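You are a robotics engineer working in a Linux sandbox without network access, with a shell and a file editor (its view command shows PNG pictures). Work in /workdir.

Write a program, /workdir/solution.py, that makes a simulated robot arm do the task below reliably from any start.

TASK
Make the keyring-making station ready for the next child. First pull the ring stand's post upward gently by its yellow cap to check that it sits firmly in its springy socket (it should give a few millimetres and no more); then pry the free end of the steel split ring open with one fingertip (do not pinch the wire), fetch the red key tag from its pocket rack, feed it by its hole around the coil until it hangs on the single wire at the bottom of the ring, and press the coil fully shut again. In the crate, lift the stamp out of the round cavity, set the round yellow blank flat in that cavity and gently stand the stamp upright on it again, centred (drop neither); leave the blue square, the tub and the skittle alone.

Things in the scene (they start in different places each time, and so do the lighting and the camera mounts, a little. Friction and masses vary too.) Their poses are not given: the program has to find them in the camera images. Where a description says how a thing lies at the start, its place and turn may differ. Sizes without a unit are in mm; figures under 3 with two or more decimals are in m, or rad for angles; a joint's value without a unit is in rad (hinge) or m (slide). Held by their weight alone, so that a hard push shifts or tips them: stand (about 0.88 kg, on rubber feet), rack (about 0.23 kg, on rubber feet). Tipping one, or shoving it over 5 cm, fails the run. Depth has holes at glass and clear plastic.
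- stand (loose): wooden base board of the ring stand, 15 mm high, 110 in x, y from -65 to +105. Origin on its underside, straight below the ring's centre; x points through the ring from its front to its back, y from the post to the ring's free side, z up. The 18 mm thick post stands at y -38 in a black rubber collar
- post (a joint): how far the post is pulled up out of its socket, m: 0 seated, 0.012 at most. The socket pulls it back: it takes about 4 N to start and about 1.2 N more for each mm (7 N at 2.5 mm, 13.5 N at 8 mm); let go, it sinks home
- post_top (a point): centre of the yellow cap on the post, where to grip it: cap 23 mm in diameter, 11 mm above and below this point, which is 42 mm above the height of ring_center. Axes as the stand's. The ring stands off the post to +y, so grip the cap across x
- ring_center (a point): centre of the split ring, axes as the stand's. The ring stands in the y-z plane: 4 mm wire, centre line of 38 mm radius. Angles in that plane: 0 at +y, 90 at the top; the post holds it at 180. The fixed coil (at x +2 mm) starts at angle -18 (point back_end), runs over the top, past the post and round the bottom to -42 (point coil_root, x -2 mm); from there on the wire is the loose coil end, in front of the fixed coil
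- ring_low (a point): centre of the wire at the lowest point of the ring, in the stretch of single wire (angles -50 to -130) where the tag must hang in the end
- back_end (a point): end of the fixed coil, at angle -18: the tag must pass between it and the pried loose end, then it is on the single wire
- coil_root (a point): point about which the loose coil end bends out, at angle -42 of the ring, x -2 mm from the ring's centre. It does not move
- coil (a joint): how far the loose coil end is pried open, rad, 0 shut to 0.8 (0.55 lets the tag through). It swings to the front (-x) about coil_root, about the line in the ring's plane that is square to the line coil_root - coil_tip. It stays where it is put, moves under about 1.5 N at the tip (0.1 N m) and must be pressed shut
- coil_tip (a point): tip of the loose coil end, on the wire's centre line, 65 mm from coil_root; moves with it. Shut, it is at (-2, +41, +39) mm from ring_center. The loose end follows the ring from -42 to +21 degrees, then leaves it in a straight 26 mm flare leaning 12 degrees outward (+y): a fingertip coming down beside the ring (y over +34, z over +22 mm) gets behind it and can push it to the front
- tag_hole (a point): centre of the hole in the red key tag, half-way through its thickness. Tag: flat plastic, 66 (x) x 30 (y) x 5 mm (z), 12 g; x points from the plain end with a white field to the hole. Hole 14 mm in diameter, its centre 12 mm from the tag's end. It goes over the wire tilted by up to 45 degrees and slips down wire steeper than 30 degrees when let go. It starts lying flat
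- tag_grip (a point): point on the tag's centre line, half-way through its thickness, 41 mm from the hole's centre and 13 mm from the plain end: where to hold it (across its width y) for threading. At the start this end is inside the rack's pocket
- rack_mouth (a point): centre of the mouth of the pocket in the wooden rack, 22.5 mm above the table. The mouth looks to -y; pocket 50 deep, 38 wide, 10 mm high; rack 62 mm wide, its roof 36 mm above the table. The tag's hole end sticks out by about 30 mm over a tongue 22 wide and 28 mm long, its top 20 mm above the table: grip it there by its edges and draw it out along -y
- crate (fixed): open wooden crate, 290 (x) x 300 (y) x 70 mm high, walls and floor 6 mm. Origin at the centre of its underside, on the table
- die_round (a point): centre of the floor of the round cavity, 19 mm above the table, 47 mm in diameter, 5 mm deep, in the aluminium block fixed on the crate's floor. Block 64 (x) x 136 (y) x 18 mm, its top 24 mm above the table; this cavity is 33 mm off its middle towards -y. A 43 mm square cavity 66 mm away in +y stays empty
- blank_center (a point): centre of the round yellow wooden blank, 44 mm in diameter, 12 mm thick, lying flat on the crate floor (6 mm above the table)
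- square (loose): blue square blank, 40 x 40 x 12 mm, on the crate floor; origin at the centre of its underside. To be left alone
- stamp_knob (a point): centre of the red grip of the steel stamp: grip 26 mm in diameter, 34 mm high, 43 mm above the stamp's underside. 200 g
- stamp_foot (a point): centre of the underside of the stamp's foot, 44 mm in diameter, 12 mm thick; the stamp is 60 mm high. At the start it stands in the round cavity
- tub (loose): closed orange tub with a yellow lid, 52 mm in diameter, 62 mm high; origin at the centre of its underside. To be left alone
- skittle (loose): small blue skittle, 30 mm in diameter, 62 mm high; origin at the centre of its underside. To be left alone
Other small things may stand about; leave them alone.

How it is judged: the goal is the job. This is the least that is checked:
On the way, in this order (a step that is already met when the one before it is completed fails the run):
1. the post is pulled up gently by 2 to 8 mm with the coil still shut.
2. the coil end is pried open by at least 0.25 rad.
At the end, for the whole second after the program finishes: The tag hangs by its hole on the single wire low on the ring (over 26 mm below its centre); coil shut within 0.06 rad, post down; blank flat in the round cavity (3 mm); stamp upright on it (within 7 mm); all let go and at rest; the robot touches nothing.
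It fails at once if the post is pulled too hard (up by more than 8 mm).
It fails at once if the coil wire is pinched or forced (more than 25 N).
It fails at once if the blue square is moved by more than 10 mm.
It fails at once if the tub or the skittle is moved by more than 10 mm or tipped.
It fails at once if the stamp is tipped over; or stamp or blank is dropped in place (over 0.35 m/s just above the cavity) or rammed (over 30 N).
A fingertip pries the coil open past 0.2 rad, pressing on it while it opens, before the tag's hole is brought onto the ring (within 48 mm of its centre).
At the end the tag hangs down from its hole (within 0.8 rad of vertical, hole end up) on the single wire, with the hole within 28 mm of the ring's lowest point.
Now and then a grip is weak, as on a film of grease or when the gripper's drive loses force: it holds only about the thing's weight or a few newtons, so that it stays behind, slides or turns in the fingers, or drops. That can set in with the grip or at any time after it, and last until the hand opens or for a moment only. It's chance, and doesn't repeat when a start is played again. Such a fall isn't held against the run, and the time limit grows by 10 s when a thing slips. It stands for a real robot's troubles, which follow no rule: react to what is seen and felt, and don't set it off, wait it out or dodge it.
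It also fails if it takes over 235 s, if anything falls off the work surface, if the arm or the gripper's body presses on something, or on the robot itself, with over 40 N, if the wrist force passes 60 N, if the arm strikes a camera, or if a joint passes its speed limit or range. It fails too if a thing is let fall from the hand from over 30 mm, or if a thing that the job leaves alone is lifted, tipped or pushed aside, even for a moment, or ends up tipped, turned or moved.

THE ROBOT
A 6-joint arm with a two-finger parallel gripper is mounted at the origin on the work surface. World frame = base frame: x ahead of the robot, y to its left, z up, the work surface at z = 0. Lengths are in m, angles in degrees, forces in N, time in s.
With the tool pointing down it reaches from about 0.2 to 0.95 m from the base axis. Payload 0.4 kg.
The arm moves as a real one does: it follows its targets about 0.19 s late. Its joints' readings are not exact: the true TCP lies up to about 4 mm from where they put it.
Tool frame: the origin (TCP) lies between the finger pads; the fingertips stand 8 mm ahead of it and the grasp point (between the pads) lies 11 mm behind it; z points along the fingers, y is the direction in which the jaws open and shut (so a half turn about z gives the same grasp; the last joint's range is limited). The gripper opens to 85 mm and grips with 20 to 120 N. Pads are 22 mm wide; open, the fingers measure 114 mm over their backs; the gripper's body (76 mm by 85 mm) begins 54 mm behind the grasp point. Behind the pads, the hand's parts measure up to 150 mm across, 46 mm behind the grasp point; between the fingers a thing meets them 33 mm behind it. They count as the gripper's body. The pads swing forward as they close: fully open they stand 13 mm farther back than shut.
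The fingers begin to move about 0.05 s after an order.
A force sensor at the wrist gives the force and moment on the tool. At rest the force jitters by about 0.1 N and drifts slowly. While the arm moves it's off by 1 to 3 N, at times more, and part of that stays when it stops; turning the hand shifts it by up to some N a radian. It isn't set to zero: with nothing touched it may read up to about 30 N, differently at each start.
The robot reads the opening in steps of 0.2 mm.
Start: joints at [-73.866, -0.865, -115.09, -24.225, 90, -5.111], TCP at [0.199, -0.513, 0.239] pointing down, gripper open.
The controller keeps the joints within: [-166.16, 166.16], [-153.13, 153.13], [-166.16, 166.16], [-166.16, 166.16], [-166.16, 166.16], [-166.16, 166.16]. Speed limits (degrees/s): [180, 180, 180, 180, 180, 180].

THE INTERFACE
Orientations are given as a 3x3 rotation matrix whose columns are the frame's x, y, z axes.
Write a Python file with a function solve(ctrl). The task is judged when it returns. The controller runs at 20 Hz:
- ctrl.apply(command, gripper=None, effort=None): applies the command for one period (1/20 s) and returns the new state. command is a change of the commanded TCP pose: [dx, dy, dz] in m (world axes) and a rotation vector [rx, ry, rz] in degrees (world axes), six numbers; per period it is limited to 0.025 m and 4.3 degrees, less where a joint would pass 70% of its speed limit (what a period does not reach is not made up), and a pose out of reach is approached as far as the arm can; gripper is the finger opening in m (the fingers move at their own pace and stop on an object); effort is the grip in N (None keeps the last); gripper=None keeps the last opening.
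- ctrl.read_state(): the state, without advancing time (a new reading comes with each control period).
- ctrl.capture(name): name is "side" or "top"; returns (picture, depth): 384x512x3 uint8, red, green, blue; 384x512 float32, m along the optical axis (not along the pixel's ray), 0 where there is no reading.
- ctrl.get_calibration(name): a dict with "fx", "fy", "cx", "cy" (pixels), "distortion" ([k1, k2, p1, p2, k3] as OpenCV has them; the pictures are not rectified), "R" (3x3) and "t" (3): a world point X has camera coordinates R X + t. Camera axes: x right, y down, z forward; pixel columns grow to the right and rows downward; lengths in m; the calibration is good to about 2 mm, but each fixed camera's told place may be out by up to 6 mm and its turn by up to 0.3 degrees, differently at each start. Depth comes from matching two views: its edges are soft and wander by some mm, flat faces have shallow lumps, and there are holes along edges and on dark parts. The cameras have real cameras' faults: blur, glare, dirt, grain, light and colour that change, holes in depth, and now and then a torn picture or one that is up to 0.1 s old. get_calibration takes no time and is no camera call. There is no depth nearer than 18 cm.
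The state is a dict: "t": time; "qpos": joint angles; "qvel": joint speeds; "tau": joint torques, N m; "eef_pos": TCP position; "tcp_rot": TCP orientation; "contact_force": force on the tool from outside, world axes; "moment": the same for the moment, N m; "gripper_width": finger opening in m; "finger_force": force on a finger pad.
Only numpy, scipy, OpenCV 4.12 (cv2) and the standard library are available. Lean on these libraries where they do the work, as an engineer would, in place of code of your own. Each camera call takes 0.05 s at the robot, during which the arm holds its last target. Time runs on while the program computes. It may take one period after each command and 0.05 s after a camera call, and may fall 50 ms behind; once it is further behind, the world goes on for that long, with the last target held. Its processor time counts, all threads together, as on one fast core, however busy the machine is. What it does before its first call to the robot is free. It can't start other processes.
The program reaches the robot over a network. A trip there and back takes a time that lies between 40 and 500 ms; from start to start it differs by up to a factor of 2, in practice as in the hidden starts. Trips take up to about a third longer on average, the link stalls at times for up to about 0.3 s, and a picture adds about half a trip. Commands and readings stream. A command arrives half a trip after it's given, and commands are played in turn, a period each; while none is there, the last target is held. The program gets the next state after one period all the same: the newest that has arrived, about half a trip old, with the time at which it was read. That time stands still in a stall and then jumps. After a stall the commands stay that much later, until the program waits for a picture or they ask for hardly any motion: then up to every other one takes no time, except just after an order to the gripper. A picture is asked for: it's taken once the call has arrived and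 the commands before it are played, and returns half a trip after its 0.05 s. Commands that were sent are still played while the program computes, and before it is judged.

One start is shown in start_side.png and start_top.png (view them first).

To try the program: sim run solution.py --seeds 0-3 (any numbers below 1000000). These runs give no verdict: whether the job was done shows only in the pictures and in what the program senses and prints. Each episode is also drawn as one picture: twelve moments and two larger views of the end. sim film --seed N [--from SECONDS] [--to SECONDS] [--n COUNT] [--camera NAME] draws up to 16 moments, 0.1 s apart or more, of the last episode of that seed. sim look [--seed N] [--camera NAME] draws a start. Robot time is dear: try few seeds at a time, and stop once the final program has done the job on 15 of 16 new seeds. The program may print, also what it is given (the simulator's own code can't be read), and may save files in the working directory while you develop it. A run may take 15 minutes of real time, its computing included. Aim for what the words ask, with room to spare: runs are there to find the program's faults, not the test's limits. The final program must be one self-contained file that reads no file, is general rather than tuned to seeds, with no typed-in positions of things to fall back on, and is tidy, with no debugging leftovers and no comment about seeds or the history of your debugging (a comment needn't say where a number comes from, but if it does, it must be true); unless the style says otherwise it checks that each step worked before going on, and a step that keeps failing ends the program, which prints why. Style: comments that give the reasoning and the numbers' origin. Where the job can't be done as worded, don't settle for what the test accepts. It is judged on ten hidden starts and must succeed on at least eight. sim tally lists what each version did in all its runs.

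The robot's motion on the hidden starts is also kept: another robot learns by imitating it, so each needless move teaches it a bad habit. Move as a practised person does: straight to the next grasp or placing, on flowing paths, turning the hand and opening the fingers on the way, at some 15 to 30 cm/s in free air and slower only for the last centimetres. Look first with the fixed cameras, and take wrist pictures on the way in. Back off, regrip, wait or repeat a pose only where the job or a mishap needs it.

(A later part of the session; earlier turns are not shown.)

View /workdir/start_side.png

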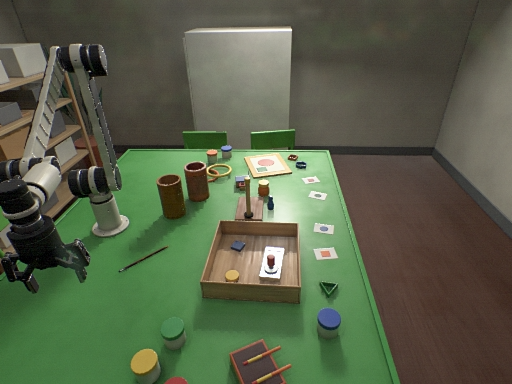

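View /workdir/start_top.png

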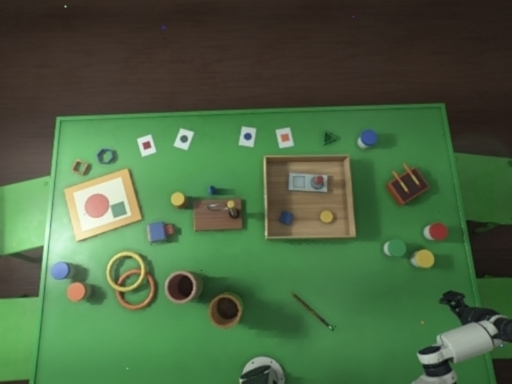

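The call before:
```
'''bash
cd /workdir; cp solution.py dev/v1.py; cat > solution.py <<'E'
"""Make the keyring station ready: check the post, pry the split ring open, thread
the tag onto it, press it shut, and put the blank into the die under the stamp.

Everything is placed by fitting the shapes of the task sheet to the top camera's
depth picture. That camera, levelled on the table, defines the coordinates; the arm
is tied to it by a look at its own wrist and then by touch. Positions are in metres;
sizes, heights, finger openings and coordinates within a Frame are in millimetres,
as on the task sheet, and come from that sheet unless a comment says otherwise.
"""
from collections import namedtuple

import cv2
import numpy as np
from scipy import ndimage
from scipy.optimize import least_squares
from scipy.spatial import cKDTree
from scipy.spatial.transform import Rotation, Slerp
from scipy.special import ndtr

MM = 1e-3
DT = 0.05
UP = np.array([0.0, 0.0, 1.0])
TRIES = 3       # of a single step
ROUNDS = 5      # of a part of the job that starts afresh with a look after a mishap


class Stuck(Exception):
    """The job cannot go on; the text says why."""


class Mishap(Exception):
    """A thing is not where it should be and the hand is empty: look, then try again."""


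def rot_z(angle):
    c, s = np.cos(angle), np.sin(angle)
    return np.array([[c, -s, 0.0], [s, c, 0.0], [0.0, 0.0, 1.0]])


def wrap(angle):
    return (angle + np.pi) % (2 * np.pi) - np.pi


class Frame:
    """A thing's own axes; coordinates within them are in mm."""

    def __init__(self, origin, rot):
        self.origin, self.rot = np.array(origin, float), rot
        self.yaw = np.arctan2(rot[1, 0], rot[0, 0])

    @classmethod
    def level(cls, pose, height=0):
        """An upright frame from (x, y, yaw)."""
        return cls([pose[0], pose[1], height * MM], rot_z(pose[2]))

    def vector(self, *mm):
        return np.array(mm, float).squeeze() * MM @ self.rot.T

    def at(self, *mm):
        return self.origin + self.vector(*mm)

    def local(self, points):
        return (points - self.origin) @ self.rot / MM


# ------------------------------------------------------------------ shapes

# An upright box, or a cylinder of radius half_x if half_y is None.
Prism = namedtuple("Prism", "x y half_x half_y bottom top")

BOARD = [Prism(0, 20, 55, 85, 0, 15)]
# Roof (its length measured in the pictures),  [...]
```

            # The depth's blur was measured at 0.95 pixels. A free level and gain absorb its lumps.
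            basis = np.c_[np.ones(len(z)), render(slope, 0.95)[0]]
            return z - basis @ np.linalg.lstsq(basis, z, rcond=None)[0]

        for _ in range(2):
            expected, covered = render(slopes, 2.0)
            use = (covered > 0.03) & (abs(seen - expected) < 20 + 0.3 * (expected - floor)) & ~ignore[window].ravel()
            if use.sum() < 25:
                break
            pose[:free] = least_squares(misfit, pose[:free].copy(), args=(slopes[use], seen[use]), loss="soft_l1",
                                        f_scale=3, x_scale=[MM, MM, 0.01][:free], xtol=1e-4, ftol=1e-4).x
        return pose


def fit_stand(view, pose):
    return Frame.level(view.fit(BOARD, pose, 0, view.above(28)), RING_HEIGHT)


def find_stand(view):
    """A small thing at the cap's height with the board under it."""
    caps = [b.centre for b in view.blobs(abs(view.smooth - RING_HEIGHT - 48) < 16) if b.size[1] < 45]
    pose = view.best_match(BOARD, caps, (0, -38))
    if pose is None:
        raise Stuck("the ring stand is not in sight")
    return fit_stand(view, pose)


def find_rack(view):
    roofs = [b.centre for b in view.blobs(abs(view.smooth - 36) < 7, 5) if b.size[0] > 35 and b.size[1] < 78]
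    pose = view.best_match(RACK, roofs, (0, 29.5))
    if pose is None:
        raise Stuck("the tag's rack is not in sight")
    return Frame.level(view.fit(RACK, pose, 0, view.above(48)))


def find_crate(view):
    """Points at the rim's height vote for two pairs of walls, 284 and 294 mm apart."""
    rim = view.points[(abs(view.z - 62) < 14) & view.near((0, 0), 1000)]
    edges, best, most = np.arange(-1000, 1000, 4), None, 80
    for yaw in np.radians(np.arange(-45, 45)):
        axes, votes, centre = Frame.level([0, 0, yaw]), 0, []
        for values, apart in zip(axes.local(rim).T, (284 // 4, 294 // 4)):
            count = np.convolve(np.histogram(values, edges)[0], [1, 1, 1], "same")
            both = np.minimum(count[:-apart], count[apart:])
            votes += both.max()
            centre.append(edges[both.argmax()] + 2 + 2 * apart)
        if votes > most:
            best, most = [*axes.at(*centre, 0)[:2], yaw], votes
    if best is None:
        raise Stuck("the crate is not in sight")
    return Frame.level(best)


def inside_crate(view, crate):
    return abs(crate.local(view.points)[..., :2]).max(-1) < 130


def find_stamp(view, crate):
    """The standing stamp's place and the height of its underside."""
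    knobs = [b for b in view.blobs(inside_crate(view, crate) & (abs(view.smooth - 78) < 24), 3)
             if b.size[0] > 12 and b.size[1] < 40]
    if not knobs:
        raise Stuck("no stamp stands upright in the crate")
    mask = max(knobs, key=lambda b: b.mask.sum()).mask
    top = mask & (view.z > np.percentile(view.z[mask], 85) - 6)
    return view.points[top][:, :2].mean(0), np.median(view.z[top]) - 60


def find_die(view, crate):
    """The round cavity: at that end of the block where the stamp stands."""
    stamp, _ = find_stamp(view, crate)
    for b in view.blobs(inside_crate(view, crate) & (view.smooth > 14), 5):
        if 50 < b.size[0] < 90 and b.size[1] > 115:
            along = rot_z(b.long_way)[:2, 0]
            along = along * np.sign((b.centre - stamp) @ along)
            pose = [*(b.centre - 33 * MM * along), np.arctan2(-along[0], along[1])]
            return Frame.level(view.fit(BLOCK, pose, FLOOR, view.above(34)))
    raise Stuck("the die block is not in sight")


def find_blank(view, crate):
    """The blank's place and the height of its underside: the yellowest low thing in the crate."""
    yellow = ndimage.gaussian_filter((view.rgb[..., 1] - view.rgb[..., 2]) / (view.rgb.sum(-1) + 1), 2)
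    inside = inside_crate(view, crate)
    score = np.where(inside & (abs(ndimage.uniform_filter(view.smooth, 5) - 26) < 14), yellow, -1)
    if score.max() < 1.15 * np.median(yellow[inside]):
        raise Stuck("the yellow blank is not in sight")
    xy = view.points.reshape(-1, 3)[score.argmax(), :2]
    top = np.median(view.z[view.near(xy, 14)])
    on_floor = top < BLOCK_TOP
    if on_floor:
        xy = view.fit(BLANK, [*xy, 0], FLOOR, view.above(27), free=2)[:2]

    # Fit a disc to that part of the paint's colour which no shadow on the ground can give.
    # The camera smears colour far more than brightness, hence the 12 mm of blur.
    flat = view.on_plane(Frame.level([*xy, 0], 16 if on_floor else top))
    radius = np.linalg.norm(flat, axis=-1)
    ground, paint = np.median(view.rgb[(radius > 32) & (radius < 40)], 0), np.median(view.rgb[radius < 12], 0)
    tint = paint - ground * (paint @ ground) / (ground @ ground)
    places, signal = flat[radius < 40], view.rgb[radius < 40] @ tint / (paint @ tint)
    shift = least_squares(lambda p: p[2] + p[3] * ndtr((23 - np.linalg.norm(places - p[:2], axis=1)) / 12) - signal,
                          [0, 0, 0, 1], loss="soft_l1", f_scale=0.1).x[:2]
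    if on_floor:        # depth and colour proved about equally good, so take the mean
        return xy + np.clip(shift, -4, 4) / 2 * MM, FLOOR
    return xy + np.clip(shift, -8, 8) * MM, top - 12


def wrist_error(view, state):
    """Camera coordinates minus the arm's, from the round cap on top of the upright wrist.
    Its height over the TCP, and the 3 mm by which its middle looks too near the base,
    were found by comparing this look with touches on the post and the table."""
    expected = state["eef_pos"] - 255.7 * MM * state["tcp_rot"][:, 2]
    top = view.near(expected, 45) & (abs(view.z - expected[2] / MM) < 12)
    if top.sum() > 100:
        top &= abs(view.z - np.median(view.z[top])) < 7
    # The opening takes off the narrow rib that joins the cap to the arm.
    disc = ndimage.binary_opening(ndimage.binary_fill_holes(top), cv2.getStructuringElement(cv2.MORPH_ELLIPSE, (9, 9)))
    pixel = (view.camera.centre[2] - expected[2]) / view.camera.K[0, 0]
    if disc.sum() * pixel ** 2 < 0.8 * np.pi * (25 * MM) ** 2:      # holes have eaten into it
        return None
    height, rays = np.nanmedian(view.z[disc]) * MM, view.camera.rays[disc]
    seen = view.camera.centre + (rays * (height - view.camera.centre[2]) / rays[:, 2:]).mean(0)
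    outward = np.r_[expected[:2], 0] / np.linalg.norm(expected[:2])
    return seen + 3 * MM * outward - expected


def held_tag_shift(view, tag):
    """How much farther out the held tag's hole is than the frame `tag` has it;
    None if the tag is missing or has turned or slid too far to be threaded."""
    x, y, z = np.moveaxis(tag.local(view.points), -1, 0)
    face = (x > -27) & (x < -11) & (abs(y) < 9) & (abs(z) < 15)
    if face.sum() < 10 or abs(np.median(z[face])) > 4.5:
        return None
    top = Frame(tag.at(0, 0, np.median(z[face])), tag.rot)
    flat = view.on_plane(top)
    use = (flat[..., 0] > -20) & (flat[..., 0] < 30) & (abs(flat[..., 1]) < 26) & np.isfinite(view.z)
    places, covered = flat[use], np.clip((view.z[use] - 8) / (top.origin[2] / MM - 8), 0, 1)

    def misfit(hole):
        a, b = (places - hole).T
        return ndtr((12 - a) / 2) * ndtr((15 - abs(b)) / 2) * ndtr((np.hypot(a, b) - 7) / 2) - covered

    start = min(([d, 0.0] for d in range(-12, 19, 2)), key=lambda hole: abs(misfit(hole)).sum())
    along, across = least_squares(misfit, start, loss="soft_l1", f_scale=0.2).x
    along -= DEPTH_SWELL
    # Depth edges wander; the white field's edge does not, so it has the last word if it shows.
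    xs = along - WHITE_FIELD + np.arange(-6, 6.1, 0.25)
    strip = top.at([[(a, b, 0) for b in np.linspace(-6, 6, 5)] for a in xs])
    light = view.sample(view.rgb @ [0.3, 0.59, 0.11], strip).mean(1)
    edge = ndimage.gaussian_filter1d(-np.gradient(light, xs), 4)
    if edge.max() > 5 and 0 < edge.argmax() < len(xs) - 1:
        along = xs[edge.argmax()] + WHITE_FIELD
    return along if -7 < along < 10 and abs(across) < 6 else None


def coil_angle(view, stand):
    """The opening at which the wire is seen up to its tip and not beyond; None if unclear."""
    raised, best, clearest = view.raised(), None, 0.4
    for angle in np.arange(0.3, 0.81, 0.01):
        line = wire_line(angle)
        spots = np.array([along_wire(line, d) for d in (-1, 3, 7, 11, -6, -9, -12, -15)])
        seen = view.sample(raised, stand.at(spots[:, None] + np.outer([-3, 0, 3], [0, 1, 0]))).max(1)
        if seen[:4].mean() - seen[4:].mean() > clearest:
            best, clearest = angle, seen[:4].mean() - seen[4:].mean()
    return best


def tag_hangs(view, stand):
    """Seen from above, a tag low on the ring sticks out in front of the lower wire."""
    spots = [[(x, y, z) for x in (-12, -8) for z in (-54, -60, -66)] for y in range(-12, 21, 2)]
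    return view.sample(view.raised(), stand.at(spots)).mean(1).max() > 0.5


def tag_in_rack(view, before, rack):
    """How far the tag sticks out of the rack; None if the tongue is bare, and so 5 mm lower."""
    tongue = rack.at([(x, y, 22) for x in range(-7, 8, 2) for y in range(-16, -5, 2)])
    if (view.sample(view.smooth, tongue) - before.sample(before.smooth, tongue)).mean() < -2.5:
        return None
    out = np.arange(20, 70)
    high = view.sample(view.smooth, rack.at([[(x, -d, 22) for x in (-5, 0, 5)] for d in out])).mean(1) > 14
    return max(out[high.argmin()], 30) if not high.all() else None


def find_loose_tag(view, before, stand):
    """A fallen tag: the frame at its hole, under its face, and how much higher its
    hole end lies than its plain end. It is what has turned red since `before`."""
    def redness(rgb):
        return (rgb[..., 0] - rgb[..., 1]) / (rgb.sum(-1) + 1)

    low = view.near(stand.origin, 400) & (view.smooth < 45) & (before.smooth < 45)
    gain = np.median(view.rgb[low], 0) / np.median(before.rgb[low], 0)      # the light changes
    change = ndimage.gaussian_filter((redness(view.rgb / gain) - redness(before.rgb)) * low, 2.5) * low
    if change.max() < 0.035:
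        return None
    spot = view.points.reshape(-1, 3)[change.argmax()]

    # Match the red part and the field, each of any colour, to the change in a 2 mm grid.
    grid = np.moveaxis(np.mgrid[-80:81:2, -80:81:2, 0:1], 0, -1)[:, :, 0]
    patch = [view.sample(c * low, spot + grid * MM).astype(np.float32)
             for c in np.moveaxis(view.rgb / gain - before.rgb, -1, 0)]
    best, highest = None, 0
    for yaw in np.radians(np.arange(-180, 180, 5)):
        x, y, _ = np.moveaxis(grid[20:-20, 20:-20] @ rot_z(yaw), -1, 0)     # about the tag's middle
        body = ndtr((33 - abs(x)) / 2) * ndtr((15 - abs(y)) / 2) * ndtr((np.hypot(x - 21, y) - 7) / 2)
        field = ndtr((15 - abs(x + 15)) / 2) * ndtr((11 - abs(y)) / 2)
        score = sum(cv2.matchTemplate(c, part.astype(np.float32), cv2.TM_CCORR) ** 2 / (part ** 2).sum()
                    for part in (body - field, field) for c in patch)
        if score.max() > highest:
            middle = spot + grid[20:-20, 20:-20].reshape(-1, 3)[score.argmax()] * MM
            best, highest = Frame(middle, rot_z(yaw)), score.max()
    hole_end, plain_end = (np.mean(view.sample(view.smooth, best.at(
        [(x + dx, y, 0) for dx in range(-8, 9, 4) for y in (-9, -6, 6, 9)]))) for x in (18, -18))
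    return Frame.level([*best.at(21, 0, 0)[:2], best.yaw], (hole_end + plain_end) / 2 - 5), hole_end - plain_end


# ------------------------------------------------------------------ moving

FREE = 0.26         # m/s in free air
NEAR = 0.06         # m/s over the last centimetres
TURN_RATE = 75      # degrees/s; the controller takes 86
SENSOR_LEVER = 0.2  # m from the wrist sensor to the fingertips: measured moment over side force

# A straight stretch to `pos`; the fingers are sent to `width` as it begins.
Leg = namedtuple("Leg", "pos rot speed width", defaults=(None, FREE, None))


def hand_down(yaw):
    return rot_z(yaw) @ np.diag([1.0, -1.0, -1.0])


def tip_reach(width):
    """How far the fingertips stand ahead of the TCP: 8 mm shut, 13 mm less when fully
    open, and in between on the arc of a 57.5 mm link, which gives just that swing."""
    return (8 - 57.2 + np.sqrt(57.5 ** 2 - (width / 2 - 5.5) ** 2)) * MM


def tips_at(xy, height, width):
    """The TCP of an upright hand whose fingertips are at `height` when open by `width`."""
    return np.array([xy[0], xy[1], height * MM + tip_reach(width)])


def hand_gap(points, xy, height, yaw, width):
    """Least gap between `points` and an upright hand with its fingertips at `height`."""
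    x, y, above = Frame.level([xy[0], xy[1], yaw], height).local(points).T
    gap_x = abs(x) - np.interp(above, [0, 30, 45, 65, 73], [11, 13, 20, 20, 39])
    gap_y = abs(y) - width / 2 - np.interp(above, [0, 30, 47], [14.5, 16, 32])
    return np.min(np.maximum(np.maximum(gap_x, gap_y), -3 * above), initial=100)


class Arm:
    """The arm in camera coordinates."""

    def __init__(self, ctrl):
        self.ctrl = ctrl
        self.log = [ctrl.read_state()]
        self.target, self.rot = self.state["eef_pos"].copy(), self.state["tcp_rot"].copy()
        self.error = np.zeros(3)        # camera coordinates minus the arm's own
        self.way_out = []               # legs that begin the next move, so that the two flow together

    @property
    def state(self):
        return self.log[-1]

    @property
    def pos(self):
        """Where the TCP was last sent."""
        return self.target + self.error

    @property
    def actual(self):
        """Where the TCP was last reported."""
        return self.state["eef_pos"] + self.error

    @property
    def width(self):
        return self.state["gripper_width"] / MM

    def recent(self, key, count=3):
        """The median of the last readings: play in the joints gives one-period spikes."""
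        return np.median([s[key] for s in self.log[-count:]], 0)

    def side_force(self, tare, count=3):
        """Force square to the fingers, from the moment. While the hand does not turn
        this is good to about 0.1 N even in motion, unlike the force reading."""
        return np.cross(self.recent("moment", count) - tare, self.rot[:, 2]) / SENSOR_LEVER

    def step(self, pos=None, rot=None, width=None, effort=None):
        target = self.target if pos is None else pos - self.error
        rot = self.rot if rot is None else rot
        turn = Rotation.from_matrix(rot @ self.rot.T).as_rotvec(degrees=True)
        self.log.append(self.ctrl.apply(np.r_[target - self.target, turn],
                                        gripper=None if width is None else width * MM, effort=effort))
        self.target, self.rot = target, rot

    def wait(self, seconds, until=lambda: False):
        for _ in range(round(seconds / DT)):
            if until():
                return True
            self.step()
        return until()

    def settle(self, within=0.4):
        self.wait(1.5, lambda: np.linalg.norm(self.actual - self.pos) < within * MM)

    def adopt_reading(self):
        """Commands are changes of a pose that is never told. It is a few mm off the first
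        reading, but equals the reading once the arm has moved and come to rest."""
        def at_rest():
            old, new = self.log[-4], self.state
            return new["t"] > old["t"] + 2 * DT and np.linalg.norm(new["eef_pos"] - old["eef_pos"]) < 0.2 * MM

        self.wait(2, at_rest)
        self.target, self.rot = self.state["eef_pos"].copy(), self.state["tcp_rot"].copy()

    def move(self, *legs, blend=0.4, until=lambda: False):
        """Follow the legs, with corners and changes of speed rounded over `blend` seconds.
        True if `until` cut the move short."""
        legs, self.way_out = [*self.way_out, *legs], []
        points, rots, times, widths = [self.pos], [self.rot], [0.0], {}
        for leg in legs:
            rot = rots[-1] if leg.rot is None else leg.rot
            if leg.width is not None:
                widths[int((times[-1] + blend / 2) / DT) if times[-1] else 0] = leg.width
            turn = np.degrees(Rotation.from_matrix(rot @ rots[-1].T).magnitude())
            times.append(times[-1] + max(np.linalg.norm(leg.pos - points[-1]) / leg.speed, turn / TURN_RATE, 1e-3))
            points.append(leg.pos)
            rots.append(rot)
        window = np.hanning(round(blend / DT) + 2)[1:-1]
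        t = np.clip(np.arange(2 - len(window), np.ceil(times[-1] / DT) + len(window)) * DT, 0, times[-1])
        quats = Slerp(times, Rotation.from_matrix(rots))(t).as_quat()
        quats[1:] *= np.cumprod(np.sign((quats[1:] * quats[:-1]).sum(1)))[:, None]
        tracks = [np.interp(t, times, c) for c in np.transpose(points)] + list(quats.T)
        path = np.transpose([np.convolve(c, window / window.sum(), "valid") for c in tracks])
        for k, (pos, rot) in enumerate(zip(path[:, :3], Rotation.from_quat(path[:, 3:]).as_matrix())):
            self.step(pos, rot, widths.get(k))
            if until():
                return True
        return False

    def open(self, width):
        self.step(width=width)
        self.wait(1.5, lambda: self.width > width - 2)

    def grip(self, size, effort):
        """Close on a thing `size` wide; True if it is there. The fingers are sent well
        past that size, so that their opening shows at once if the thing is lost."""
        first = len(self.log)

        def stopped():
            recent = self.log[max(first, len(self.log) - 3):]
            return len(recent) == 3 and all(s["finger_force"] > effort / 2 for s in recent)

        self.step(width=size - 12, effort=effort)
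        self.wait(1.2, lambda: stopped() or self.width < size - 8)
        return self.holds(size)

    def holds(self, size):
        return size - 5 < self.width < size + 3     # squeezing takes up to 3 mm off the reading

    def centre_on(self, size):
        """Close slowly until one pad touches an upright round thing. The opening then tells
        how far the hand is off its centre, which corrects the hand and `error` alike."""
        tare, jaws = self.recent("moment", 5), self.rot[:, 1]
        for width in np.arange(min(self.width, size + 11), size - 2, -0.7):
            self.step(width=width)
            if self.state["finger_force"] > 0.1:
                break
        else:
            if not self.wait(0.5, lambda: self.state["finger_force"] > 0.1):
                return
        spare = max(self.recent("gripper_width", 2) / MM - size, 0)
        side = np.clip(self.side_force(tare, 1) @ jaws / self.state["finger_force"], -1, 1)    # 0 if both touch
        shift = side * spare / 2 * MM * jaws
        self.error -= shift
        self.move(Leg(self.pos + shift, speed=0.015, width=size + 1.5), blend=0.15)
        self.settle(0.6)

    def touch_down(self, lowest, lead=1.3):
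        """Lower until something is felt, at most to z = `lowest`; True if it was.
        The arm gives only 1 mm for 12 N (measured), so the target is never more than
        `lead` below the last reading: that bounds the force however late readings are."""
        forces = [s["contact_force"][2] for s in self.log[-3:]]
        for _ in range(240):
            z = max(self.pos[2] - lead / 4 * MM, self.actual[2] - lead * MM, lowest)
            self.step(np.r_[self.pos[:2], min(z, self.pos[2])])
            forces.append(self.state["contact_force"][2])
            if min(forces[-2:]) - np.median(forces[-24:-3]) > 2.5:
                self.step(np.r_[self.pos[:2], self.actual[2]])
                return True
            if self.actual[2] < lowest + 0.2 * MM:
                break
        return False


# ------------------------------------------------------------------ the job

# The tag's way along the wire, by distance from the tip, worked out on a model of tag,
# ring, hand and arm. Pitch (hole end up) keeps the tag near square to the leaning wire
# and the hand clear of the tip; more of it would swing the wrist down to the height of
# tall things on the table. At the fixed coil's end the hole is drawn back so that the rim
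# passes midway through the gap. Then the tag rolls with the ring and swings outward,
# which lowers it towards the way it will hang.
THREADING = np.array([
    # along, pitch, roll, swing, hole off the wire in x and y
    (0, 26, 8, 0, 0, 0),
    (26, 26, 8, 0, 0, 0.5),
    (40, 26, 8, 0, -0.3, 0),
    (49, 26, 8, 0, -2, -0.7),
    (56, 26, 8, 0, -2.5, -1),
    (61, 23, 18, -10, -1.5, -0.3),
    (69, 15, 31, -32, -0.7, -0.3),
    (82, 4, 45, -48, 0, 0)])
PAST_GAP, THREADED = THREADING[4, 0], THREADING[-1, 0]
TAG_GRIP = 44       # from the hole to the pads: the farthest at which they stay nearly whole on the tag
# Where the hole is then seen: the hand's place as the camera has it differs a little when tilted.
TAG_GRIP_SEEN = 40
PAD_Y = 42          # a 22 mm pad here covers the flare and passes the fixed coil
CLEAR_OF_POST = 215     # TCP height for crossing the stand
CLEAR_OF_STAMP = 88     # TCP height for crossing the crate: the parked stamp is 66 high


class Job:
    def __init__(self, ctrl):
        self.arm, self.camera = Arm(ctrl), Camera(ctrl, "top")
        for attempt in range(TRIES):
            self.scene = self.camera.look(6)
            try:
                self.stand, self.rack = find_stand(self.scene), find_rack(self.scene)
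                self.crate = find_crate(self.scene)
                self.die = find_die(self.scene, self.crate)
                self.blank = find_blank(self.scene, self.crate)
                break
            except Stuck:
                if attempt == TRIES - 1:
                    raise
        self.across_ring = hand_down(self.stand.yaw - np.pi / 2)
        self.coil = OPEN_ANGLE

    def run(self):
        self.check_post()
        self.pry_coil()
        self.hang_tag()
        self.shut_coil()
        view = self.load_die()
        if not tag_hangs(view, self.stand):
            raise Stuck("the tag is no longer seen on the ring")

    def look_from(self, xy, height):
        """Rise, take the arm out of the camera's way, and look."""
        arm = self.arm
        start = arm.way_out[-1].pos if arm.way_out else arm.pos
        arm.move(Leg(np.r_[start[:2], max(start[2], height * MM)]), Leg(np.r_[xy[:2], height * MM]))
        arm.settle(3)
        return self.camera.look(4)

    # ---- the post

    def check_post(self):
        arm = self.arm
        arm.move(Leg(self.stand.at(0, -38, 85), self.across_ring, width=46))
        arm.adopt_reading()
        for count in range(2, 2 + TRIES):
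            error = wrist_error(self.camera.look(count), arm.state)
            if error is not None:
                arm.error = error
                break
        else:
            raise Stuck("the camera does not show the wrist where the joints put it")
        for _ in range(TRIES + 1):
            grip = tips_at(self.stand.at(0, -38, 0), RING_HEIGHT + 33, CAP)
            arm.move(Leg(grip, self.across_ring, 0.1, CAP + 12))
            arm.settle()
            pulled = self.pull_post()
            arm.open(46)
            if pulled:
                return
            print("The cap slipped before the post had given; gripping it again.")
        raise Stuck("the post's cap keeps slipping out of the grip")

    def pull_post(self):
        """Pull until the force shows that the post is up by about 3 mm. Travel alone would
        mislead, as the stand begins to rock at 6 N (measured); but travel stops at 7 mm,
        so that the post can never pass 8."""
        arm = self.arm
        arm.wait(0.15)
        tare = arm.recent("contact_force", 4)[2]
        arm.centre_on(CAP)
        start = arm.pos
        if not arm.grip(CAP, 40):
            return False
        first = len(arm.log)

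        def pull():
            return tare - arm.recent("contact_force")[2]

        if not arm.move(Leg(start + 4.5 * MM * UP, speed=0.006), Leg(start + 7 * MM * UP, speed=0.0015),
                        blend=0.1, until=lambda: pull() > 7.2):
            arm.wait(0.5, lambda: pull() > 7.2)
        arm.wait(0.2)
        # Down again by feel: had the cap slid, going back all the way would press on the post.
        arm.move(Leg(start, speed=0.008), blend=0.1, until=lambda: pull() < 3)
        arm.wait(1, lambda: pull() < 3.5)
        held = tare - np.convolve([s["contact_force"][2] for s in arm.log[first:]], np.ones(6) / 6, "valid").min()
        self.note("held", (held, *(arm.actual - start)[:2]))
        self.stand.origin[:2] += (arm.actual - start)[:2]       # the lightened stand follows the hand a little
        return held > 6.8       # 2.3 mm

    # ---- the coil

    def fingertip(self, x, z, side, width):
        """The TCP that puts the bottom edge of the rear (side 1) or front (-1) pad at x, z of the ring."""
        return tips_at(self.stand.at(x - side * width / 2, PAD_Y, 0), RING_HEIGHT + z, width)

    def pry_coil(self):
        """Slide along the ring with the fingers astride it; the rear one then pushes the flare
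        along its own arc. The front one stays well away, so that the wire is never pinched."""
        arm, width = self.arm, 66
        for below_tip in (9, 11, 13):
            spot = along_wire(wire_line(0), below_tip) + [2, 0, 0]      # on the wire's back
            arc = [bent(spot, angle)[[0, 2]] for angle in np.linspace(0, OPEN_ANGLE, 9)]
            x, z = arc[0]
            if arm.way_out:     # coming back for another push
                arm.way_out.append(Leg(self.fingertip(x + 11, z + 20, 1, width), speed=0.1))
            arm.move(Leg(self.fingertip(x + 11, z + 1, 1, width) - self.stand.vector(0, 8, 0), speed=0.15, width=width),
                     Leg(self.fingertip(x + 4, z, 1, width), speed=0.04),
                     *[Leg(self.fingertip(*point, 1, width), speed=0.03) for point in arc], blend=0.3)
            arm.settle()
            pushed = min(s["finger_force"] for s in arm.log[-10:]) > 0.3      # it reads half the 1.8 N on one pad
            self.note("pried", arm.state["finger_force"])
            arm.way_out = [Leg(arm.pos + self.stand.vector(5, 0, 2), speed=0.025),
                           Leg(arm.pos + self.stand.vector(6, 5, 30), speed=0.14)]
            if pushed:
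                return
            print("The fingertip lost the coil's end; pushing again lower down.")
        raise Stuck("the coil's end does not stay on the fingertip")

    def shut_coil(self):
        """The front finger pushes the tip back along its arc until the stop is felt.
        The hand is open wide enough for the rear finger to stay behind the ring."""
        arm, width = self.arm, 80
        for _ in range(TRIES):
            arc = [bent(COIL_TIP, angle)[[0, 2]] - [2, 9] for angle in np.linspace(self.coil, 0, 9)]
            (x, z), (shut_x, shut_z) = arc[0], arc[-1]
            beside = self.fingertip(x - 10, z + 3, -1, width)
            last_stretch, sliding = self.stand.local(self.fingertip(shut_x - 8, shut_z, -1, width))[0], []

            def at_stop():
                # The push doubles at the stop (measured) before the stand would rock back.
                force = arm.recent("finger_force", 2)
                if self.stand.local(arm.actual)[0] < last_stretch:
                    sliding.append(force)
                    return False
                return force > max(1.45 * np.median(sliding[-6:] or [0]), 1.1)

            arm.move(Leg(beside + self.stand.vector(-8, 42, 10), self.across_ring, 0.16, width),
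                     Leg(beside + self.stand.vector(0, 20, 0), speed=0.12), Leg(beside, speed=0.07),
                     Leg(self.fingertip(x - 3, z, -1, width), speed=0.025), blend=0.3)
            shut = arm.move(*[Leg(self.fingertip(*point, -1, width), speed=0.035) for point in arc[:-1]],
                            Leg(self.fingertip(shut_x - 2, shut_z, -1, width), speed=0.02),
                            Leg(self.fingertip(shut_x + 6, shut_z, -1, width), speed=0.005),
                            blend=0.25, until=at_stop) or arm.wait(0.5, at_stop)
            self.note("shut", (shut, self.stand.local(arm.actual)[0] - last_stretch - 8, arm.state["finger_force"]))
            arm.way_out = [Leg(arm.pos + self.stand.vector(-6, 0, 0), speed=0.025),
                           Leg(np.r_[arm.pos[:2], CLEAR_OF_POST * MM] + self.stand.vector(-8, 0, 0), speed=0.18)]
            if shut:
                return
            print("The coil's stop was not felt; looking and pressing again.")
            self.refit_stand(self.look_from(self.crate.origin, CLEAR_OF_POST))
            arm.way_out = [Leg(np.r_[self.stand.at(-35, 85, 0)[:2], CLEAR_OF_POST * MM], self.across_ring)]
        raise Stuck("the coil does not press shut")

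    def refit_stand(self, view):
        """The stand may have slid by some mm, but it turns by less than one look can tell."""
        seen = fit_stand(view, [*self.stand.origin[:2], self.stand.yaw])
        turn = wrap(seen.yaw - self.stand.yaw)
        self.note("moved", (*self.stand.local(seen.origin)[:2] * MM, np.degrees(turn)))
        self.stand = Frame(seen.origin, rot_z(seen.yaw - np.clip(turn / 2, -0.015, 0.015)))

    # ---- the tag

    def hang_tag(self):
        arm, view = self.arm, None
        for _ in range(ROUNDS):
            try:
                self.fetch_tag(view)
                self.thread_tag()
                if tag_hangs(self.camera.look(2), self.stand):
                    return
                raise Mishap("the tag is not seen hanging")
            except Mishap as what:
                print(f"Mishap: {what}; looking for it.")
            # Out to the front first: the coil's end may be between the fingers.
            if arm.rot[2, 2] > -0.99:
                arm.way_out = [Leg(arm.pos - 30 * MM * arm.rot[:, 2], speed=0.1, width=46)]
                arm.way_out.append(Leg(np.r_[self.stand.at(-90, 70, 0)[:2], CLEAR_OF_POST * MM], hand_down(0)))
            else:
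                arm.way_out = [Leg(np.r_[arm.pos[:2], 100 * MM], speed=0.2),
                               Leg(np.r_[arm.pos[:2], CLEAR_OF_POST * MM], hand_down(0), width=46)]
            view = self.look_from(self.crate.origin, CLEAR_OF_POST)
            self.refit_stand(view)
            arm.way_out = [Leg(np.r_[self.stand.at(-70, 85, 0)[:2], CLEAR_OF_POST * MM])]
            if tag_hangs(view, self.stand):
                return
        raise Stuck("the tag could not be brought onto the ring")

    def fetch_tag(self, view):
        """End with the tag held by its plain end. `view` is a fresh look after a mishap."""
        out = 30 if view is None else tag_in_rack(view, self.scene, self.rack)
        if out is not None:
            self.draw_tag(out)
            return
        found = find_loose_tag(view, self.scene, self.stand)
        if found is None:
            raise Stuck("the tag is neither in its rack, low on the ring, nor lying near the stand")
        tag, slope = found
        base = tag.origin[2] / MM
        flat = abs(slope) < 4.5 and min(abs(base), abs(base - 15)) < 3.5
        if flat:
            base = 0 if base < 7 else 15        # on the table or on the stand's board
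        x, y, _ = np.moveaxis(tag.local(view.points), -1, 0)
        others = view.near(tag.origin, 150) & (view.smooth > base + 8) & ((abs(x + 21) > 38) | (abs(y) > 20))
        points = np.vstack([view.points[others], self.stand.at(wire_line(self.coil)),
                            self.stand.at(ring_arc(-18, 250, 2))])
        # The last joint cannot point the hand's x axis back at the robot.
        ahead = abs(wrap(tag.yaw - np.arctan2(tag.origin[1], tag.origin[0]) / 2)) < np.radians(135)
        self.note("loose", (*tag.origin, np.degrees(tag.yaw), slope, flat, ahead))
        if flat and ahead and hand_gap(points, tag.at(-TAG_GRIP, 0, 0), base, tag.yaw, 44) > 2:
            self.take_tag(tips_at(tag.at(-TAG_GRIP, 0, 0), base + 1.2, TAG_WIDTH), tag.yaw, 50)
            return

        # It lies awkwardly: pick it up wherever there is room and lay it out afresh.
        def height(x):
            return base + 1.2 if flat else max(base + slope * (x + 21) / 36, 1.2)

        gap, x = max((min(hand_gap(points, tag.at(x, 0, 0), height(x), tag.yaw, 44), 8) - abs(x + 21) / 10, x)
                     for x in range(-48, 7, 6))
        if gap < -3:
            raise Stuck("the tag has fallen where the fingers cannot reach it")
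        yaw = tag.yaw if ahead else tag.yaw + np.pi
        self.take_tag(tips_at(tag.at(x, 0, 0), height(x), TAG_WIDTH), yaw, 30)
        spot = self.free_spot(self.arm.pos, (0, 0))
        self.arm.move(Leg(self.arm.pos + 25 * MM * UP, speed=0.1),
                      Leg(tips_at(spot, max(height(x) + 25, 45), TAG_WIDTH), hand_down(0 if ahead else np.pi / 2), 0.15))
        self.lay_tag(spot, 18)
        raise Mishap("the tag lay awkwardly and was laid out afresh")

    def take_tag(self, grip, yaw, effort):
        arm = self.arm
        start = arm.way_out[-1].pos
        arm.move(Leg(np.r_[(start[:2] + 3 * grip[:2]) / 4, start[2] - 15 * MM], hand_down(yaw), width=TAG_WIDTH + 12),
                 Leg(grip + 70 * MM * UP), Leg(grip + 18 * MM * UP, speed=0.18), Leg(grip, speed=0.05))
        arm.settle()
        if not arm.grip(TAG_WIDTH, effort):
            arm.open(44)
            raise Mishap("the fingers did not find the tag")

    def free_spot(self, start, tail):
        """Bare table near `start` and on the way to the ring, with room for the hand
        there and `tail` from there: 48 mm from low things, 80 mm from tall ones."""
        view = self.scene
        spots = start[:2] + np.mgrid[-22:23, -22:23].reshape(2, -1).T * 10 * MM
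        short = np.zeros(len(spots))
        for height, room in ((6, 48), (45, 80)):
            things = cKDTree(view.points[view.near(start, 380) & (view.smooth > height)][:, :2])
            for place in (spots, spots + tail):
                short = np.maximum(short, room * MM - things.query(place)[0])
        way = np.linalg.norm(spots - start[:2], axis=1) + np.linalg.norm(spots - self.stand.at(-130, 38, 0)[:2], axis=1) / 2
        return spots[np.argmin(way + 10 * short)]

    def lay_tag(self, spot, feel_from):
        """Lower the held tag onto the table, by feel from the height `feel_from`, and let go.
        Returns the fingertips' height at the touch."""
        arm, table = self.arm, tips_at(spot, 0, TAG_WIDTH)
        arm.move(Leg(table + feel_from * MM * UP, speed=NEAR), until=lambda: not arm.holds(TAG_WIDTH))
        arm.settle(1)
        held = arm.holds(TAG_WIDTH)
        if held:
            arm.touch_down(table[2] - 2.5 * MM, 1.3 if feel_from < 5 else 2.5)
        height = (arm.actual[2] - table[2]) / MM
        arm.open(TAG_WIDTH + 10)
        if not held:
            raise Mishap("the tag slipped out of the fingers")
        return height

    def draw_tag(self, out):
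        """Draw the tag, which sticks out by `out`, from the rack by its hole end, lay it on
        the table and take it again by its plain end. The fingertips reach 2 mm below
        the tag, so that they meet the table first and tell its height."""
        arm, rack = self.arm, self.rack
        grip = tips_at(rack.at(0, 14 - out, 0), 18, TAG_WIDTH)
        tail = rack.vector(0, TAG_GRIP - 2, 0)
        drawn = grip + rack.vector(0, out - 74, 1)
        spot = self.free_spot(drawn, tail[:2])
        self.take_tag(grip, rack.yaw - np.pi / 2, 30)
        arm.way_out = [Leg(grip + rack.vector(0, -5, 1), speed=0.04), Leg(drawn, speed=0.08),
                       Leg(drawn + rack.vector(0, -4, 8), speed=0.08), Leg(tips_at(spot, 28, TAG_WIDTH), speed=0.16)]
        height = self.lay_tag(spot, 3)
        self.note("touch", height)
        if abs(height) < 2:
            arm.error[2] -= (height - 0.3) * MM     # the squeezing fingers' tips dip by about 0.3 mm
        again = tips_at(spot, 0.8, TAG_WIDTH) + tail
        arm.move(Leg(arm.pos + rack.vector(0, 6, 3), speed=0.05), Leg(again + rack.vector(0, -6, 2.5), speed=0.09),
                 Leg(again, speed=0.03), blend=0.3)
        arm.settle()
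        if not arm.grip(TAG_WIDTH, 50):
            arm.open(44)
            raise Mishap("the fingers did not find the tag")

    def threading_pose(self, distance, hole):
        """The hand's pose with the hole, which is at `hole` in the hand, `distance` along the wire."""
        pitch, roll, swing, x, y = (np.interp(distance, THREADING[:, 0], c) for c in THREADING.T[1:])
        tag = Rotation.from_euler("XYZ", [-roll, -pitch, swing], degrees=True).as_matrix()
        rot = self.stand.rot @ tag @ hand_down(0)
        return self.stand.at(along_wire(wire_line(self.coil), distance) + tag @ [x, y, 0]) - rot @ hole, rot

    def thread_tag(self):
        arm = self.arm
        hole = np.array([TAG_GRIP_SEEN * MM, 0, tip_reach(TAG_WIDTH) - 2 * MM])
        spot = arm.pos[:2]
        arm.way_out = [Leg(arm.pos + 50 * MM * UP, speed=0.15)]
        # Should the tip miss the hole, the next tries aim a little to either side.
        for attempt, aim in enumerate([(0, 0, 0), (3, 0, 0), (-3, 0, 0), (0, 3, 0), (0, -3, 0)]):
            # Short of the tip the camera sees the tag, the wire and the stand's board at once.
            pos, rot = self.threading_pose(-14, hole)
            if arm.move(Leg(pos + self.stand.vector(-35, 0, 6), rot), until=lambda: not arm.holds(TAG_WIDTH)):
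                raise Mishap("the tag slipped out of the fingers")
            arm.settle()
            view = self.camera.look(4)
            self.refit_stand(view)
            shift = held_tag_shift(view, Frame(arm.actual + rot @ hole, rot @ hand_down(0)))
            self.note("tag", (np.nan if shift is None else shift, coil_angle(view, self.stand) or np.nan))
            if shift is None:
                break
            if attempt:     # the last try may have pushed the coil's end
                self.coil = max(coil_angle(view, self.stand) or self.coil, OPEN_ANGLE)
            if self.feed(hole + [shift * MM, 0, 0], rot @ aim * MM):
                arm.open(46)
                arm.move(Leg(arm.pos - 25 * MM * arm.rot[:, 2], speed=0.08))
                return
            print("The tag did not run along the wire; backing out for another try.")
        spot = self.free_spot(np.r_[spot, 0], (0, 0))
        # A tag that has turned in the fingers may hang 55 mm below them.
        arm.way_out = [Leg(tips_at(spot, 95, TAG_WIDTH), hand_down(self.stand.yaw), 0.2)]
        self.lay_tag(spot, 58)
        raise Mishap("the tag did not sit right in the fingers")

    def feed(self, hole, offset):
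        """Take the hole over the tip and round to the single wire, and rest its rim there.
        If that fails, back out the same way and return False."""
        arm = self.arm
        moment, force = arm.recent("moment"), arm.recent("contact_force")

        def leg(distance, speed):
            pos, rot = self.threading_pose(distance, hole)
            return Leg(pos + offset, rot, speed)

        arm.move(leg(-20, NEAR), leg(-9, 0.02), blend=0.3)
        distance = -9
        while distance < THREADED and np.linalg.norm(arm.recent("contact_force") - force) < 6:
            if not arm.holds(TAG_WIDTH):
                raise Mishap("the tag slipped out of the fingers")
            speed = np.interp(distance, [0, 8, 42, 50, 62], [12, 22, 22, 11, 14])
            # Up to the gap the hand does not turn, so that a rub on either wire is felt: give way to it.
            side = arm.side_force(moment, 2) if distance < PAST_GAP + 2 else np.zeros(3)
            if np.linalg.norm(side) > 0.4:
                offset = offset + side / np.linalg.norm(side) * 4 * MM * DT
                speed /= 2
            distance = min(distance + speed * DT, THREADED)
            arm.step(*leg(distance, 0)[:2])
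        self.note("fed", (distance, *offset))
        if distance == THREADED:
            # Feeling the rim come to rest on the wire proves that the wire is through the hole.
            arm.settle(1)
            moment, along = arm.recent("moment"), arm.rot[:, 0]
            start = arm.pos

            def rests():
                return arm.side_force(moment, 2) @ along > 0.35

            if arm.move(Leg(start - 2.5 * MM * along, speed=0.015), Leg(start - 9 * MM * along, speed=0.005),
                        blend=0.1, until=rests) or arm.wait(0.4, rests):
                self.note("rests", (start - arm.actual) @ along)
                return True
        arm.move(*[leg(d, 0.02) for d in np.arange(distance, -15, -2)], blend=0.2)
        return False

    # ---- the die

    def load_die(self):
        """Returns the last look, which shows the stamp standing on the blank."""
        arm, cavity = self.arm, self.die.origin[:2]
        view, stamp, blank, seated = self.scene, (cavity, CAVITY), self.blank, False
        bare_level = find_stamp(view, self.crate)[1]        # how the camera reads a stamp in the empty cavity
        arm.way_out.append(Leg(np.r_[self.stand.at(-8, -80, 0)[:2], CLEAR_OF_POST * MM]))
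        for _ in range(ROUNDS):
            try:
                yaw, park = self.plan_crate(view, None if seated else blank, stamp)
                if not seated:
                    if stamp[1] != FLOOR or park is not stamp[0]:
                        self.move_stamp(stamp, (park, FLOOR), yaw)
                        stamp = park, FLOOR
                    self.seat_blank(blank, yaw)
                    seated = True
                self.move_stamp(stamp, (cavity, ON_BLANK), yaw)
            except Mishap as what:
                print(f"Mishap: {what}; looking for it.")
            view = self.look_from(self.crate.at(-20, -170, 0), 150)
            xy, level = find_stamp(view, self.crate)
            level += CAVITY - bare_level
            off_centre = np.linalg.norm(xy - cavity) / MM
            self.note("stamp seen", (off_centre, level, *(xy - cavity)))
            if seated and off_centre < 5 and abs(level - ON_BLANK) < 3.5:
                return view
            if off_centre < 12 and level > ON_BLANK + 3.5:
                seated = False      # the blank is riding on the cavity's rim
                blank = cavity, CAVITY
            elif not seated:
                blank = find_blank(view, self.crate)
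                if blank[1] != FLOOR and np.linalg.norm(blank[0] - cavity) < 15 * MM:
                    blank = blank[0], CAVITY
            stamp = xy, min((FLOOR, CAVITY, BLOCK_TOP, ON_BLANK), key=lambda rest: abs(rest - level))
        raise Stuck("the blank and the stamp could not be put in place")

    def plan_crate(self, view, blank, stamp):
        """One turn of the hand with room at every grip, and a place to stand the stamp meanwhile."""
        cavity = self.die.origin[:2]
        solid = view.near(self.crate.origin, 260) & (view.smooth > 13) & (abs(view.z - 60) < 47)
        solid &= ~(view.near(stamp[0], 30) & (view.z > stamp[1] + 8))
        points = view.points[solid]
        grips = [(points[points[:, 2] > (stamp[1] + 25) * MM], stamp[0], stamp[1] + 33, KNOB + 16)]
        if blank is not None:
            others = view.points[solid & ~view.near(blank[0], 29) & (view.z > blank[1] + 9)]
            grips += [(others, blank[0], blank[1] + 6.5, BLANK_SIZE + 14),
                      (others[others[:, 2] > 32 * MM], cavity, CAVITY + 6.5, BLANK_SIZE + 10)]
        turns = np.radians(np.arange(-45, 121, 15))
        yaws = self.stand.yaw - np.pi / 2 + turns
        room = np.array([min(hand_gap(*grip[:3], yaw, grip[3]) for grip in grips) for yaw in yaws])
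        yaw = yaws[np.argmax(np.minimum(room, 12) - 2 * abs(turns))]
        if blank is None:
            return yaw, None

        def gap_to_blank(spot):
            knob = np.array([[*spot, (FLOOR + 60) * MM]])
            return min(hand_gap(knob, p, 12, yaw, BLANK_SIZE + 14) for p in np.linspace(blank[0], cavity, 6)) - 22

        if stamp[1] == FLOOR and gap_to_blank(stamp[0]) > 3:
            return yaw, stamp[0]
        spots = self.crate.at([(x, y, 0) for x in range(-108, 109, 6) for y in range(-114, 115, 6)])[:, :2]
        foot_room = cKDTree(points[:, :2]).query(spots)[0] / MM - 22
        walls = points[points[:, 2] > 30 * MM]
        costs = {k: np.linalg.norm(spots[k] - cavity) / MM - 15 * min(
            foot_room[k], gap_to_blank(spots[k]), hand_gap(walls, spots[k], FLOOR + 33, yaw, KNOB + 16), 12)
            for k in np.flatnonzero(foot_room > 4)}
        if not costs:
            raise Stuck("the crate has no room to stand the stamp in")
        park = spots[min(costs, key=costs.get)]
        self.note("plan", (np.degrees(yaw), room.max(), min(costs.values()), *self.die.local(np.r_[park, 0])[:2]))
        return yaw, park

    def reach_into_crate(self, grip, yaw, width):
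        arm = self.arm
        start = arm.way_out[-1].pos if arm.way_out else arm.pos
        over = max(CLEAR_OF_STAMP * MM, grip[2] + 25 * MM, (start[2] + grip[2]) / 2)
        arm.move(Leg(np.r_[grip[:2], over], hand_down(yaw), width=width), Leg(grip + 16 * MM * UP, speed=0.16),
                 Leg(grip, speed=0.05))
        arm.settle()

    def let_go(self, width):
        arm = self.arm
        arm.open(width)
        arm.way_out = [Leg(np.r_[arm.pos[:2], max(CLEAR_OF_STAMP * MM, arm.pos[2] + 35 * MM)], speed=0.16)]

    def carry(self, name, size, above, high):
        """Lift the gripped thing to z = `high`, take it across and lower it to `above`.
        If it has slid down and catches on something, put it back where it came from."""
        arm = self.arm
        start, tare = arm.pos, self.free_moment
        if arm.move(Leg(start + 7 * MM * UP, speed=0.03), Leg(np.r_[start[:2], high], speed=0.1),
                    Leg(np.r_[above[:2], high], speed=0.15), Leg(above, speed=0.05), blend=0.35,
                    until=lambda: not arm.holds(size) or (arm.actual[2] > start[2] + 6 * MM
                                                          and np.linalg.norm(arm.side_force(tare)) > 1.2)):
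            if arm.holds(size):
                arm.move(Leg(np.r_[start[:2], arm.pos[2]], speed=0.08), blend=0.2)
                arm.settle(1)
                arm.touch_down(start[2] - 2 * MM)
            self.let_go(size + 16)
            raise Mishap(f"the {name} slipped in the fingers")
        arm.settle(0.5)

    def take_in_crate(self, name, size, effort, centre=False):
        arm = self.arm
        self.free_moment = arm.recent("moment")
        if centre:
            arm.centre_on(size)
        if not arm.grip(size, effort):
            self.let_go(size + 16)
            raise Mishap(f"the fingers did not find the {name}")

    def move_stamp(self, source, goal, yaw):
        """The pads hold the upper 27 mm of the knob. It is carried low, so that a slip is a short fall."""
        arm = self.arm
        grip, down = (tips_at(xy, level + 33, KNOB) for xy, level in (source, goal))
        # Standing in the cavity, the stamp marks the cavity's centre for the arm.
        marks_cavity = source[1] == CAVITY
        self.reach_into_crate(grip, yaw, KNOB + (12 if marks_cavity else 16))
        self.take_in_crate("stamp", KNOB, 40, marks_cavity)
        high = tips_at(goal[0], max(source[1], goal[1], BLOCK_TOP) + 12 + 33, KNOB)[2]
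        self.carry("stamp", KNOB, down + 7 * MM * UP, high)
        stood = arm.holds(KNOB) and arm.touch_down(down[2] - 3 * MM)
        self.note("stood", (stood, arm.actual[2] - down[2]))
        self.let_go(KNOB + 16)
        if not stood:
            raise Mishap("the stamp was not felt to touch down")

    def seat_blank(self, blank, yaw):
        """The pads hold the blank's upper 5.5 mm and so stay above the block when it is home.
        It has 1.5 mm of play, about twice the camera's error. If it lands on the rim,
        the moment tells on which side, and it is moved away from that side."""
        arm = self.arm
        self.reach_into_crate(tips_at(blank[0], blank[1] + 6.5, BLANK_SIZE), yaw, BLANK_SIZE + 14)
        self.take_in_crate("blank", BLANK_SIZE, 50)
        home = tips_at(self.die.origin, CAVITY + 6.5, BLANK_SIZE)
        self.carry("blank", BLANK_SIZE, home + 7 * MM * UP, home[2] + 17 * MM)
        for _ in range(8):
            force, moment = arm.recent("contact_force"), arm.recent("moment")
            if not arm.holds(BLANK_SIZE) or not arm.touch_down(home[2] - 1.2 * MM):
                break
            self.note("seat", arm.actual[2] - home[2])
            if arm.actual[2] < home[2] + 1.3 * MM:
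                self.let_go(BLANK_SIZE + 10)
                return
            arm.wait(0.2)
            push = arm.recent("contact_force", 5) - force
            tilt = arm.recent("moment", 5) - moment - np.cross(SENSOR_LEVER * arm.rot[:, 2], push)
            # The jaws centre the blank between them, so most of the error lies along the pads.
            side = np.cross(UP, tilt) @ arm.rot * [1, 0.5, 0]
            home = home - 1.6 * MM * arm.rot @ side / np.linalg.norm(side)
            arm.move(Leg(np.r_[arm.pos[:2], home[2] + 6 * MM], speed=0.012), Leg(home + 6.5 * MM * UP, speed=0.01), blend=0.2)
            arm.settle(0.5)
        self.let_go(BLANK_SIZE + 14)
        raise Mishap("the blank was not felt to go home")

    def note(self, *a):
        pass


def solve(ctrl):
    try:
        Job(ctrl).run()
        print("The station is ready.")
    except Stuck as why:
        print(f"Stopped: {why}.")
E
cd dev; cat > t7.py <<'E'
from fake import *
import time
np.set_printoptions(precision=1,suppress=True,linewidth=200)
S.Job.note=lambda s,k,v:print('   ',k,np.round(v,1))
for sd in range(12):
    f=fake(sd);t=time.process_time();j=S.Job(f);t=time.process_time()-t
    p=lambda F:np.r_[F.origin[:2]*1e3,F.yaw*57.3]
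    st=S.find_stamp(j.scene,j.crate)
    t1=time.process_time();j.plan_crate(j.scene,j.blank,(j.die.origin[:2],19));t2=time.process_time();j.free_spot(j.rack.at(0,-60,0),(0,.04));t3=time.process_time()
    print(sd,'%.2f %.2f %.2f'%(t,t2-t1,t3-t2),p(j.stand),p(j.rack),p(j.die),j.blank[0]*1e3,j.blank[1],'stamp',(st[0]-j.die.origin[:2])*1e3,round(st[1],1),S.tag_hangs(j.scene,j.stand),S.tag_in_rack(j.scene,j.scene,j.rack),S.coil_angle(j.scene,j.stand))
E
OMP_NUM_THREADS=1 python3 t7.py
```

```text
    plan [ -74.     9.5 -108.1    1.5  -71.8]
0 0.24 0.11 0.01 [575.3 140.  -14. ] [506.9 306.9   0.4] [ 590.8 -239.9   -5.3] [ 452.  -275.5] 6 stamp [-0.6  1.8] 17.5 False 30 None
    plan [ -79.6   16.3 -104.3  -10.2  -71.6]
1 0.21 0.10 0.01 [594.4 136.3  10.4] [473.7 278.9  -5.2] [ 555.9 -206.7   -3.6] [ 441.7 -241.1] 6 stamp [-2.  -0.3] 18.3 False 30 None
    plan [ -87.    12.4 -102.    27.4  -73. ]
2 0.23 0.12 0.01 [625.6  83.1 -12. ] [503.4 300.2 -18.8] [ 643.9 -240.7   -4.6] [ 512.1 -291. ] 6 stamp [0.3 3.2] 18.0 False 30 None
    plan [ -89.4   20.  -104.9    6.5  -74.8]
3 0.22 0.10 0.01 [531.6 117.4   0.6] [495.3 290.8 -16.5] [ 656.8 -263.8    2.8] [ 533.8 -179.3] 6 stamp [-4.2  2.7] 17.6 False 30 None
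    plan [-117.6   15.9 -106.8   -0.4  -73.2]
4 0.21 0.12 0.01 [580.7 163.  -12.6] [472.4 284.8 -16.9] [ 604.5 -190.1   -0.7] [ 471.7 -108.4] 6 stamp [-1.6 -0.8] 17.2 False 30 None
    plan [ -96.7   22.5 -108.     5.2  -71.8]
5 0.21 0.11 0.02 [610.7 124.4  -6.7] [421.4 279.5 -13.5] [ 550.7 -177.5   -3.2] [426.7 -76.2] 6 stamp [-3.2  3.1] 18.1 False 30 None
    plan [-64.1  14.3 -92.  -69.6  53.8]
6 0.22 0.11 0.02 [550.7  72.4  -4.1] [539.1 265.8 -17.4] [ 618.9 -252.7    2.2] [ 505.7 -285.6] 6 stamp [-1.1  2.2] 19.8 False 30 None
    plan [ -53.8   10.2 -103.8  -20.6  -73.4]
7 0.22 0.12 0.01 [606.1  75.6  -8.8] [486.4 276.2   0.8] [ 612.6 -193.7    7.6] [ 471.5 -257.2] 6 stamp [0.8 1. ] 17.5 False 30 None
    plan [ -84.1   22.  -103.    24.3  -72.1]
8 0.21 0.10 0.01 [637.2  93.2   5.9] [548.5 253.7 -16.6] [ 599.4 -242.     0.3] [ 482.7 -286.8] 6 stamp [-2.4  0.2] 16.4 False 30 None
    plan [ -83.8   15.9 -107.3  -21.2  -69.6]
9 0.22 0.10 0.02 [650.5  77.3   6.2] [526.7 281.    7.9] [ 608.6 -210.6    3.9] [ 485.6 -120. ] 6 stamp [-1.4  1.4] 19.6 False 30 None
    plan [ -56.3   16.9 -106.8   -8.4  -72.8]
10 0.20 0.09 0.01 [611.3  93.6 -11.3] [457.3 242.6   4.1] [ 635.7 -277.1   11.4] [ 505.  -202.9] 6 stamp [0.4 2.3] 18.3 False 30 None
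    plan [-103.3   14.2 -107.9   -2.3  -72. ]
11 0.22 0.11 0.01 [615.6 119.8 -13.3] [474.7 311.8 -20.5] [ 585.9 -201.6    3.4] [ 449.3 -105.1] 6 stamp [0.3 1.5] 16.5 False 30 None
```

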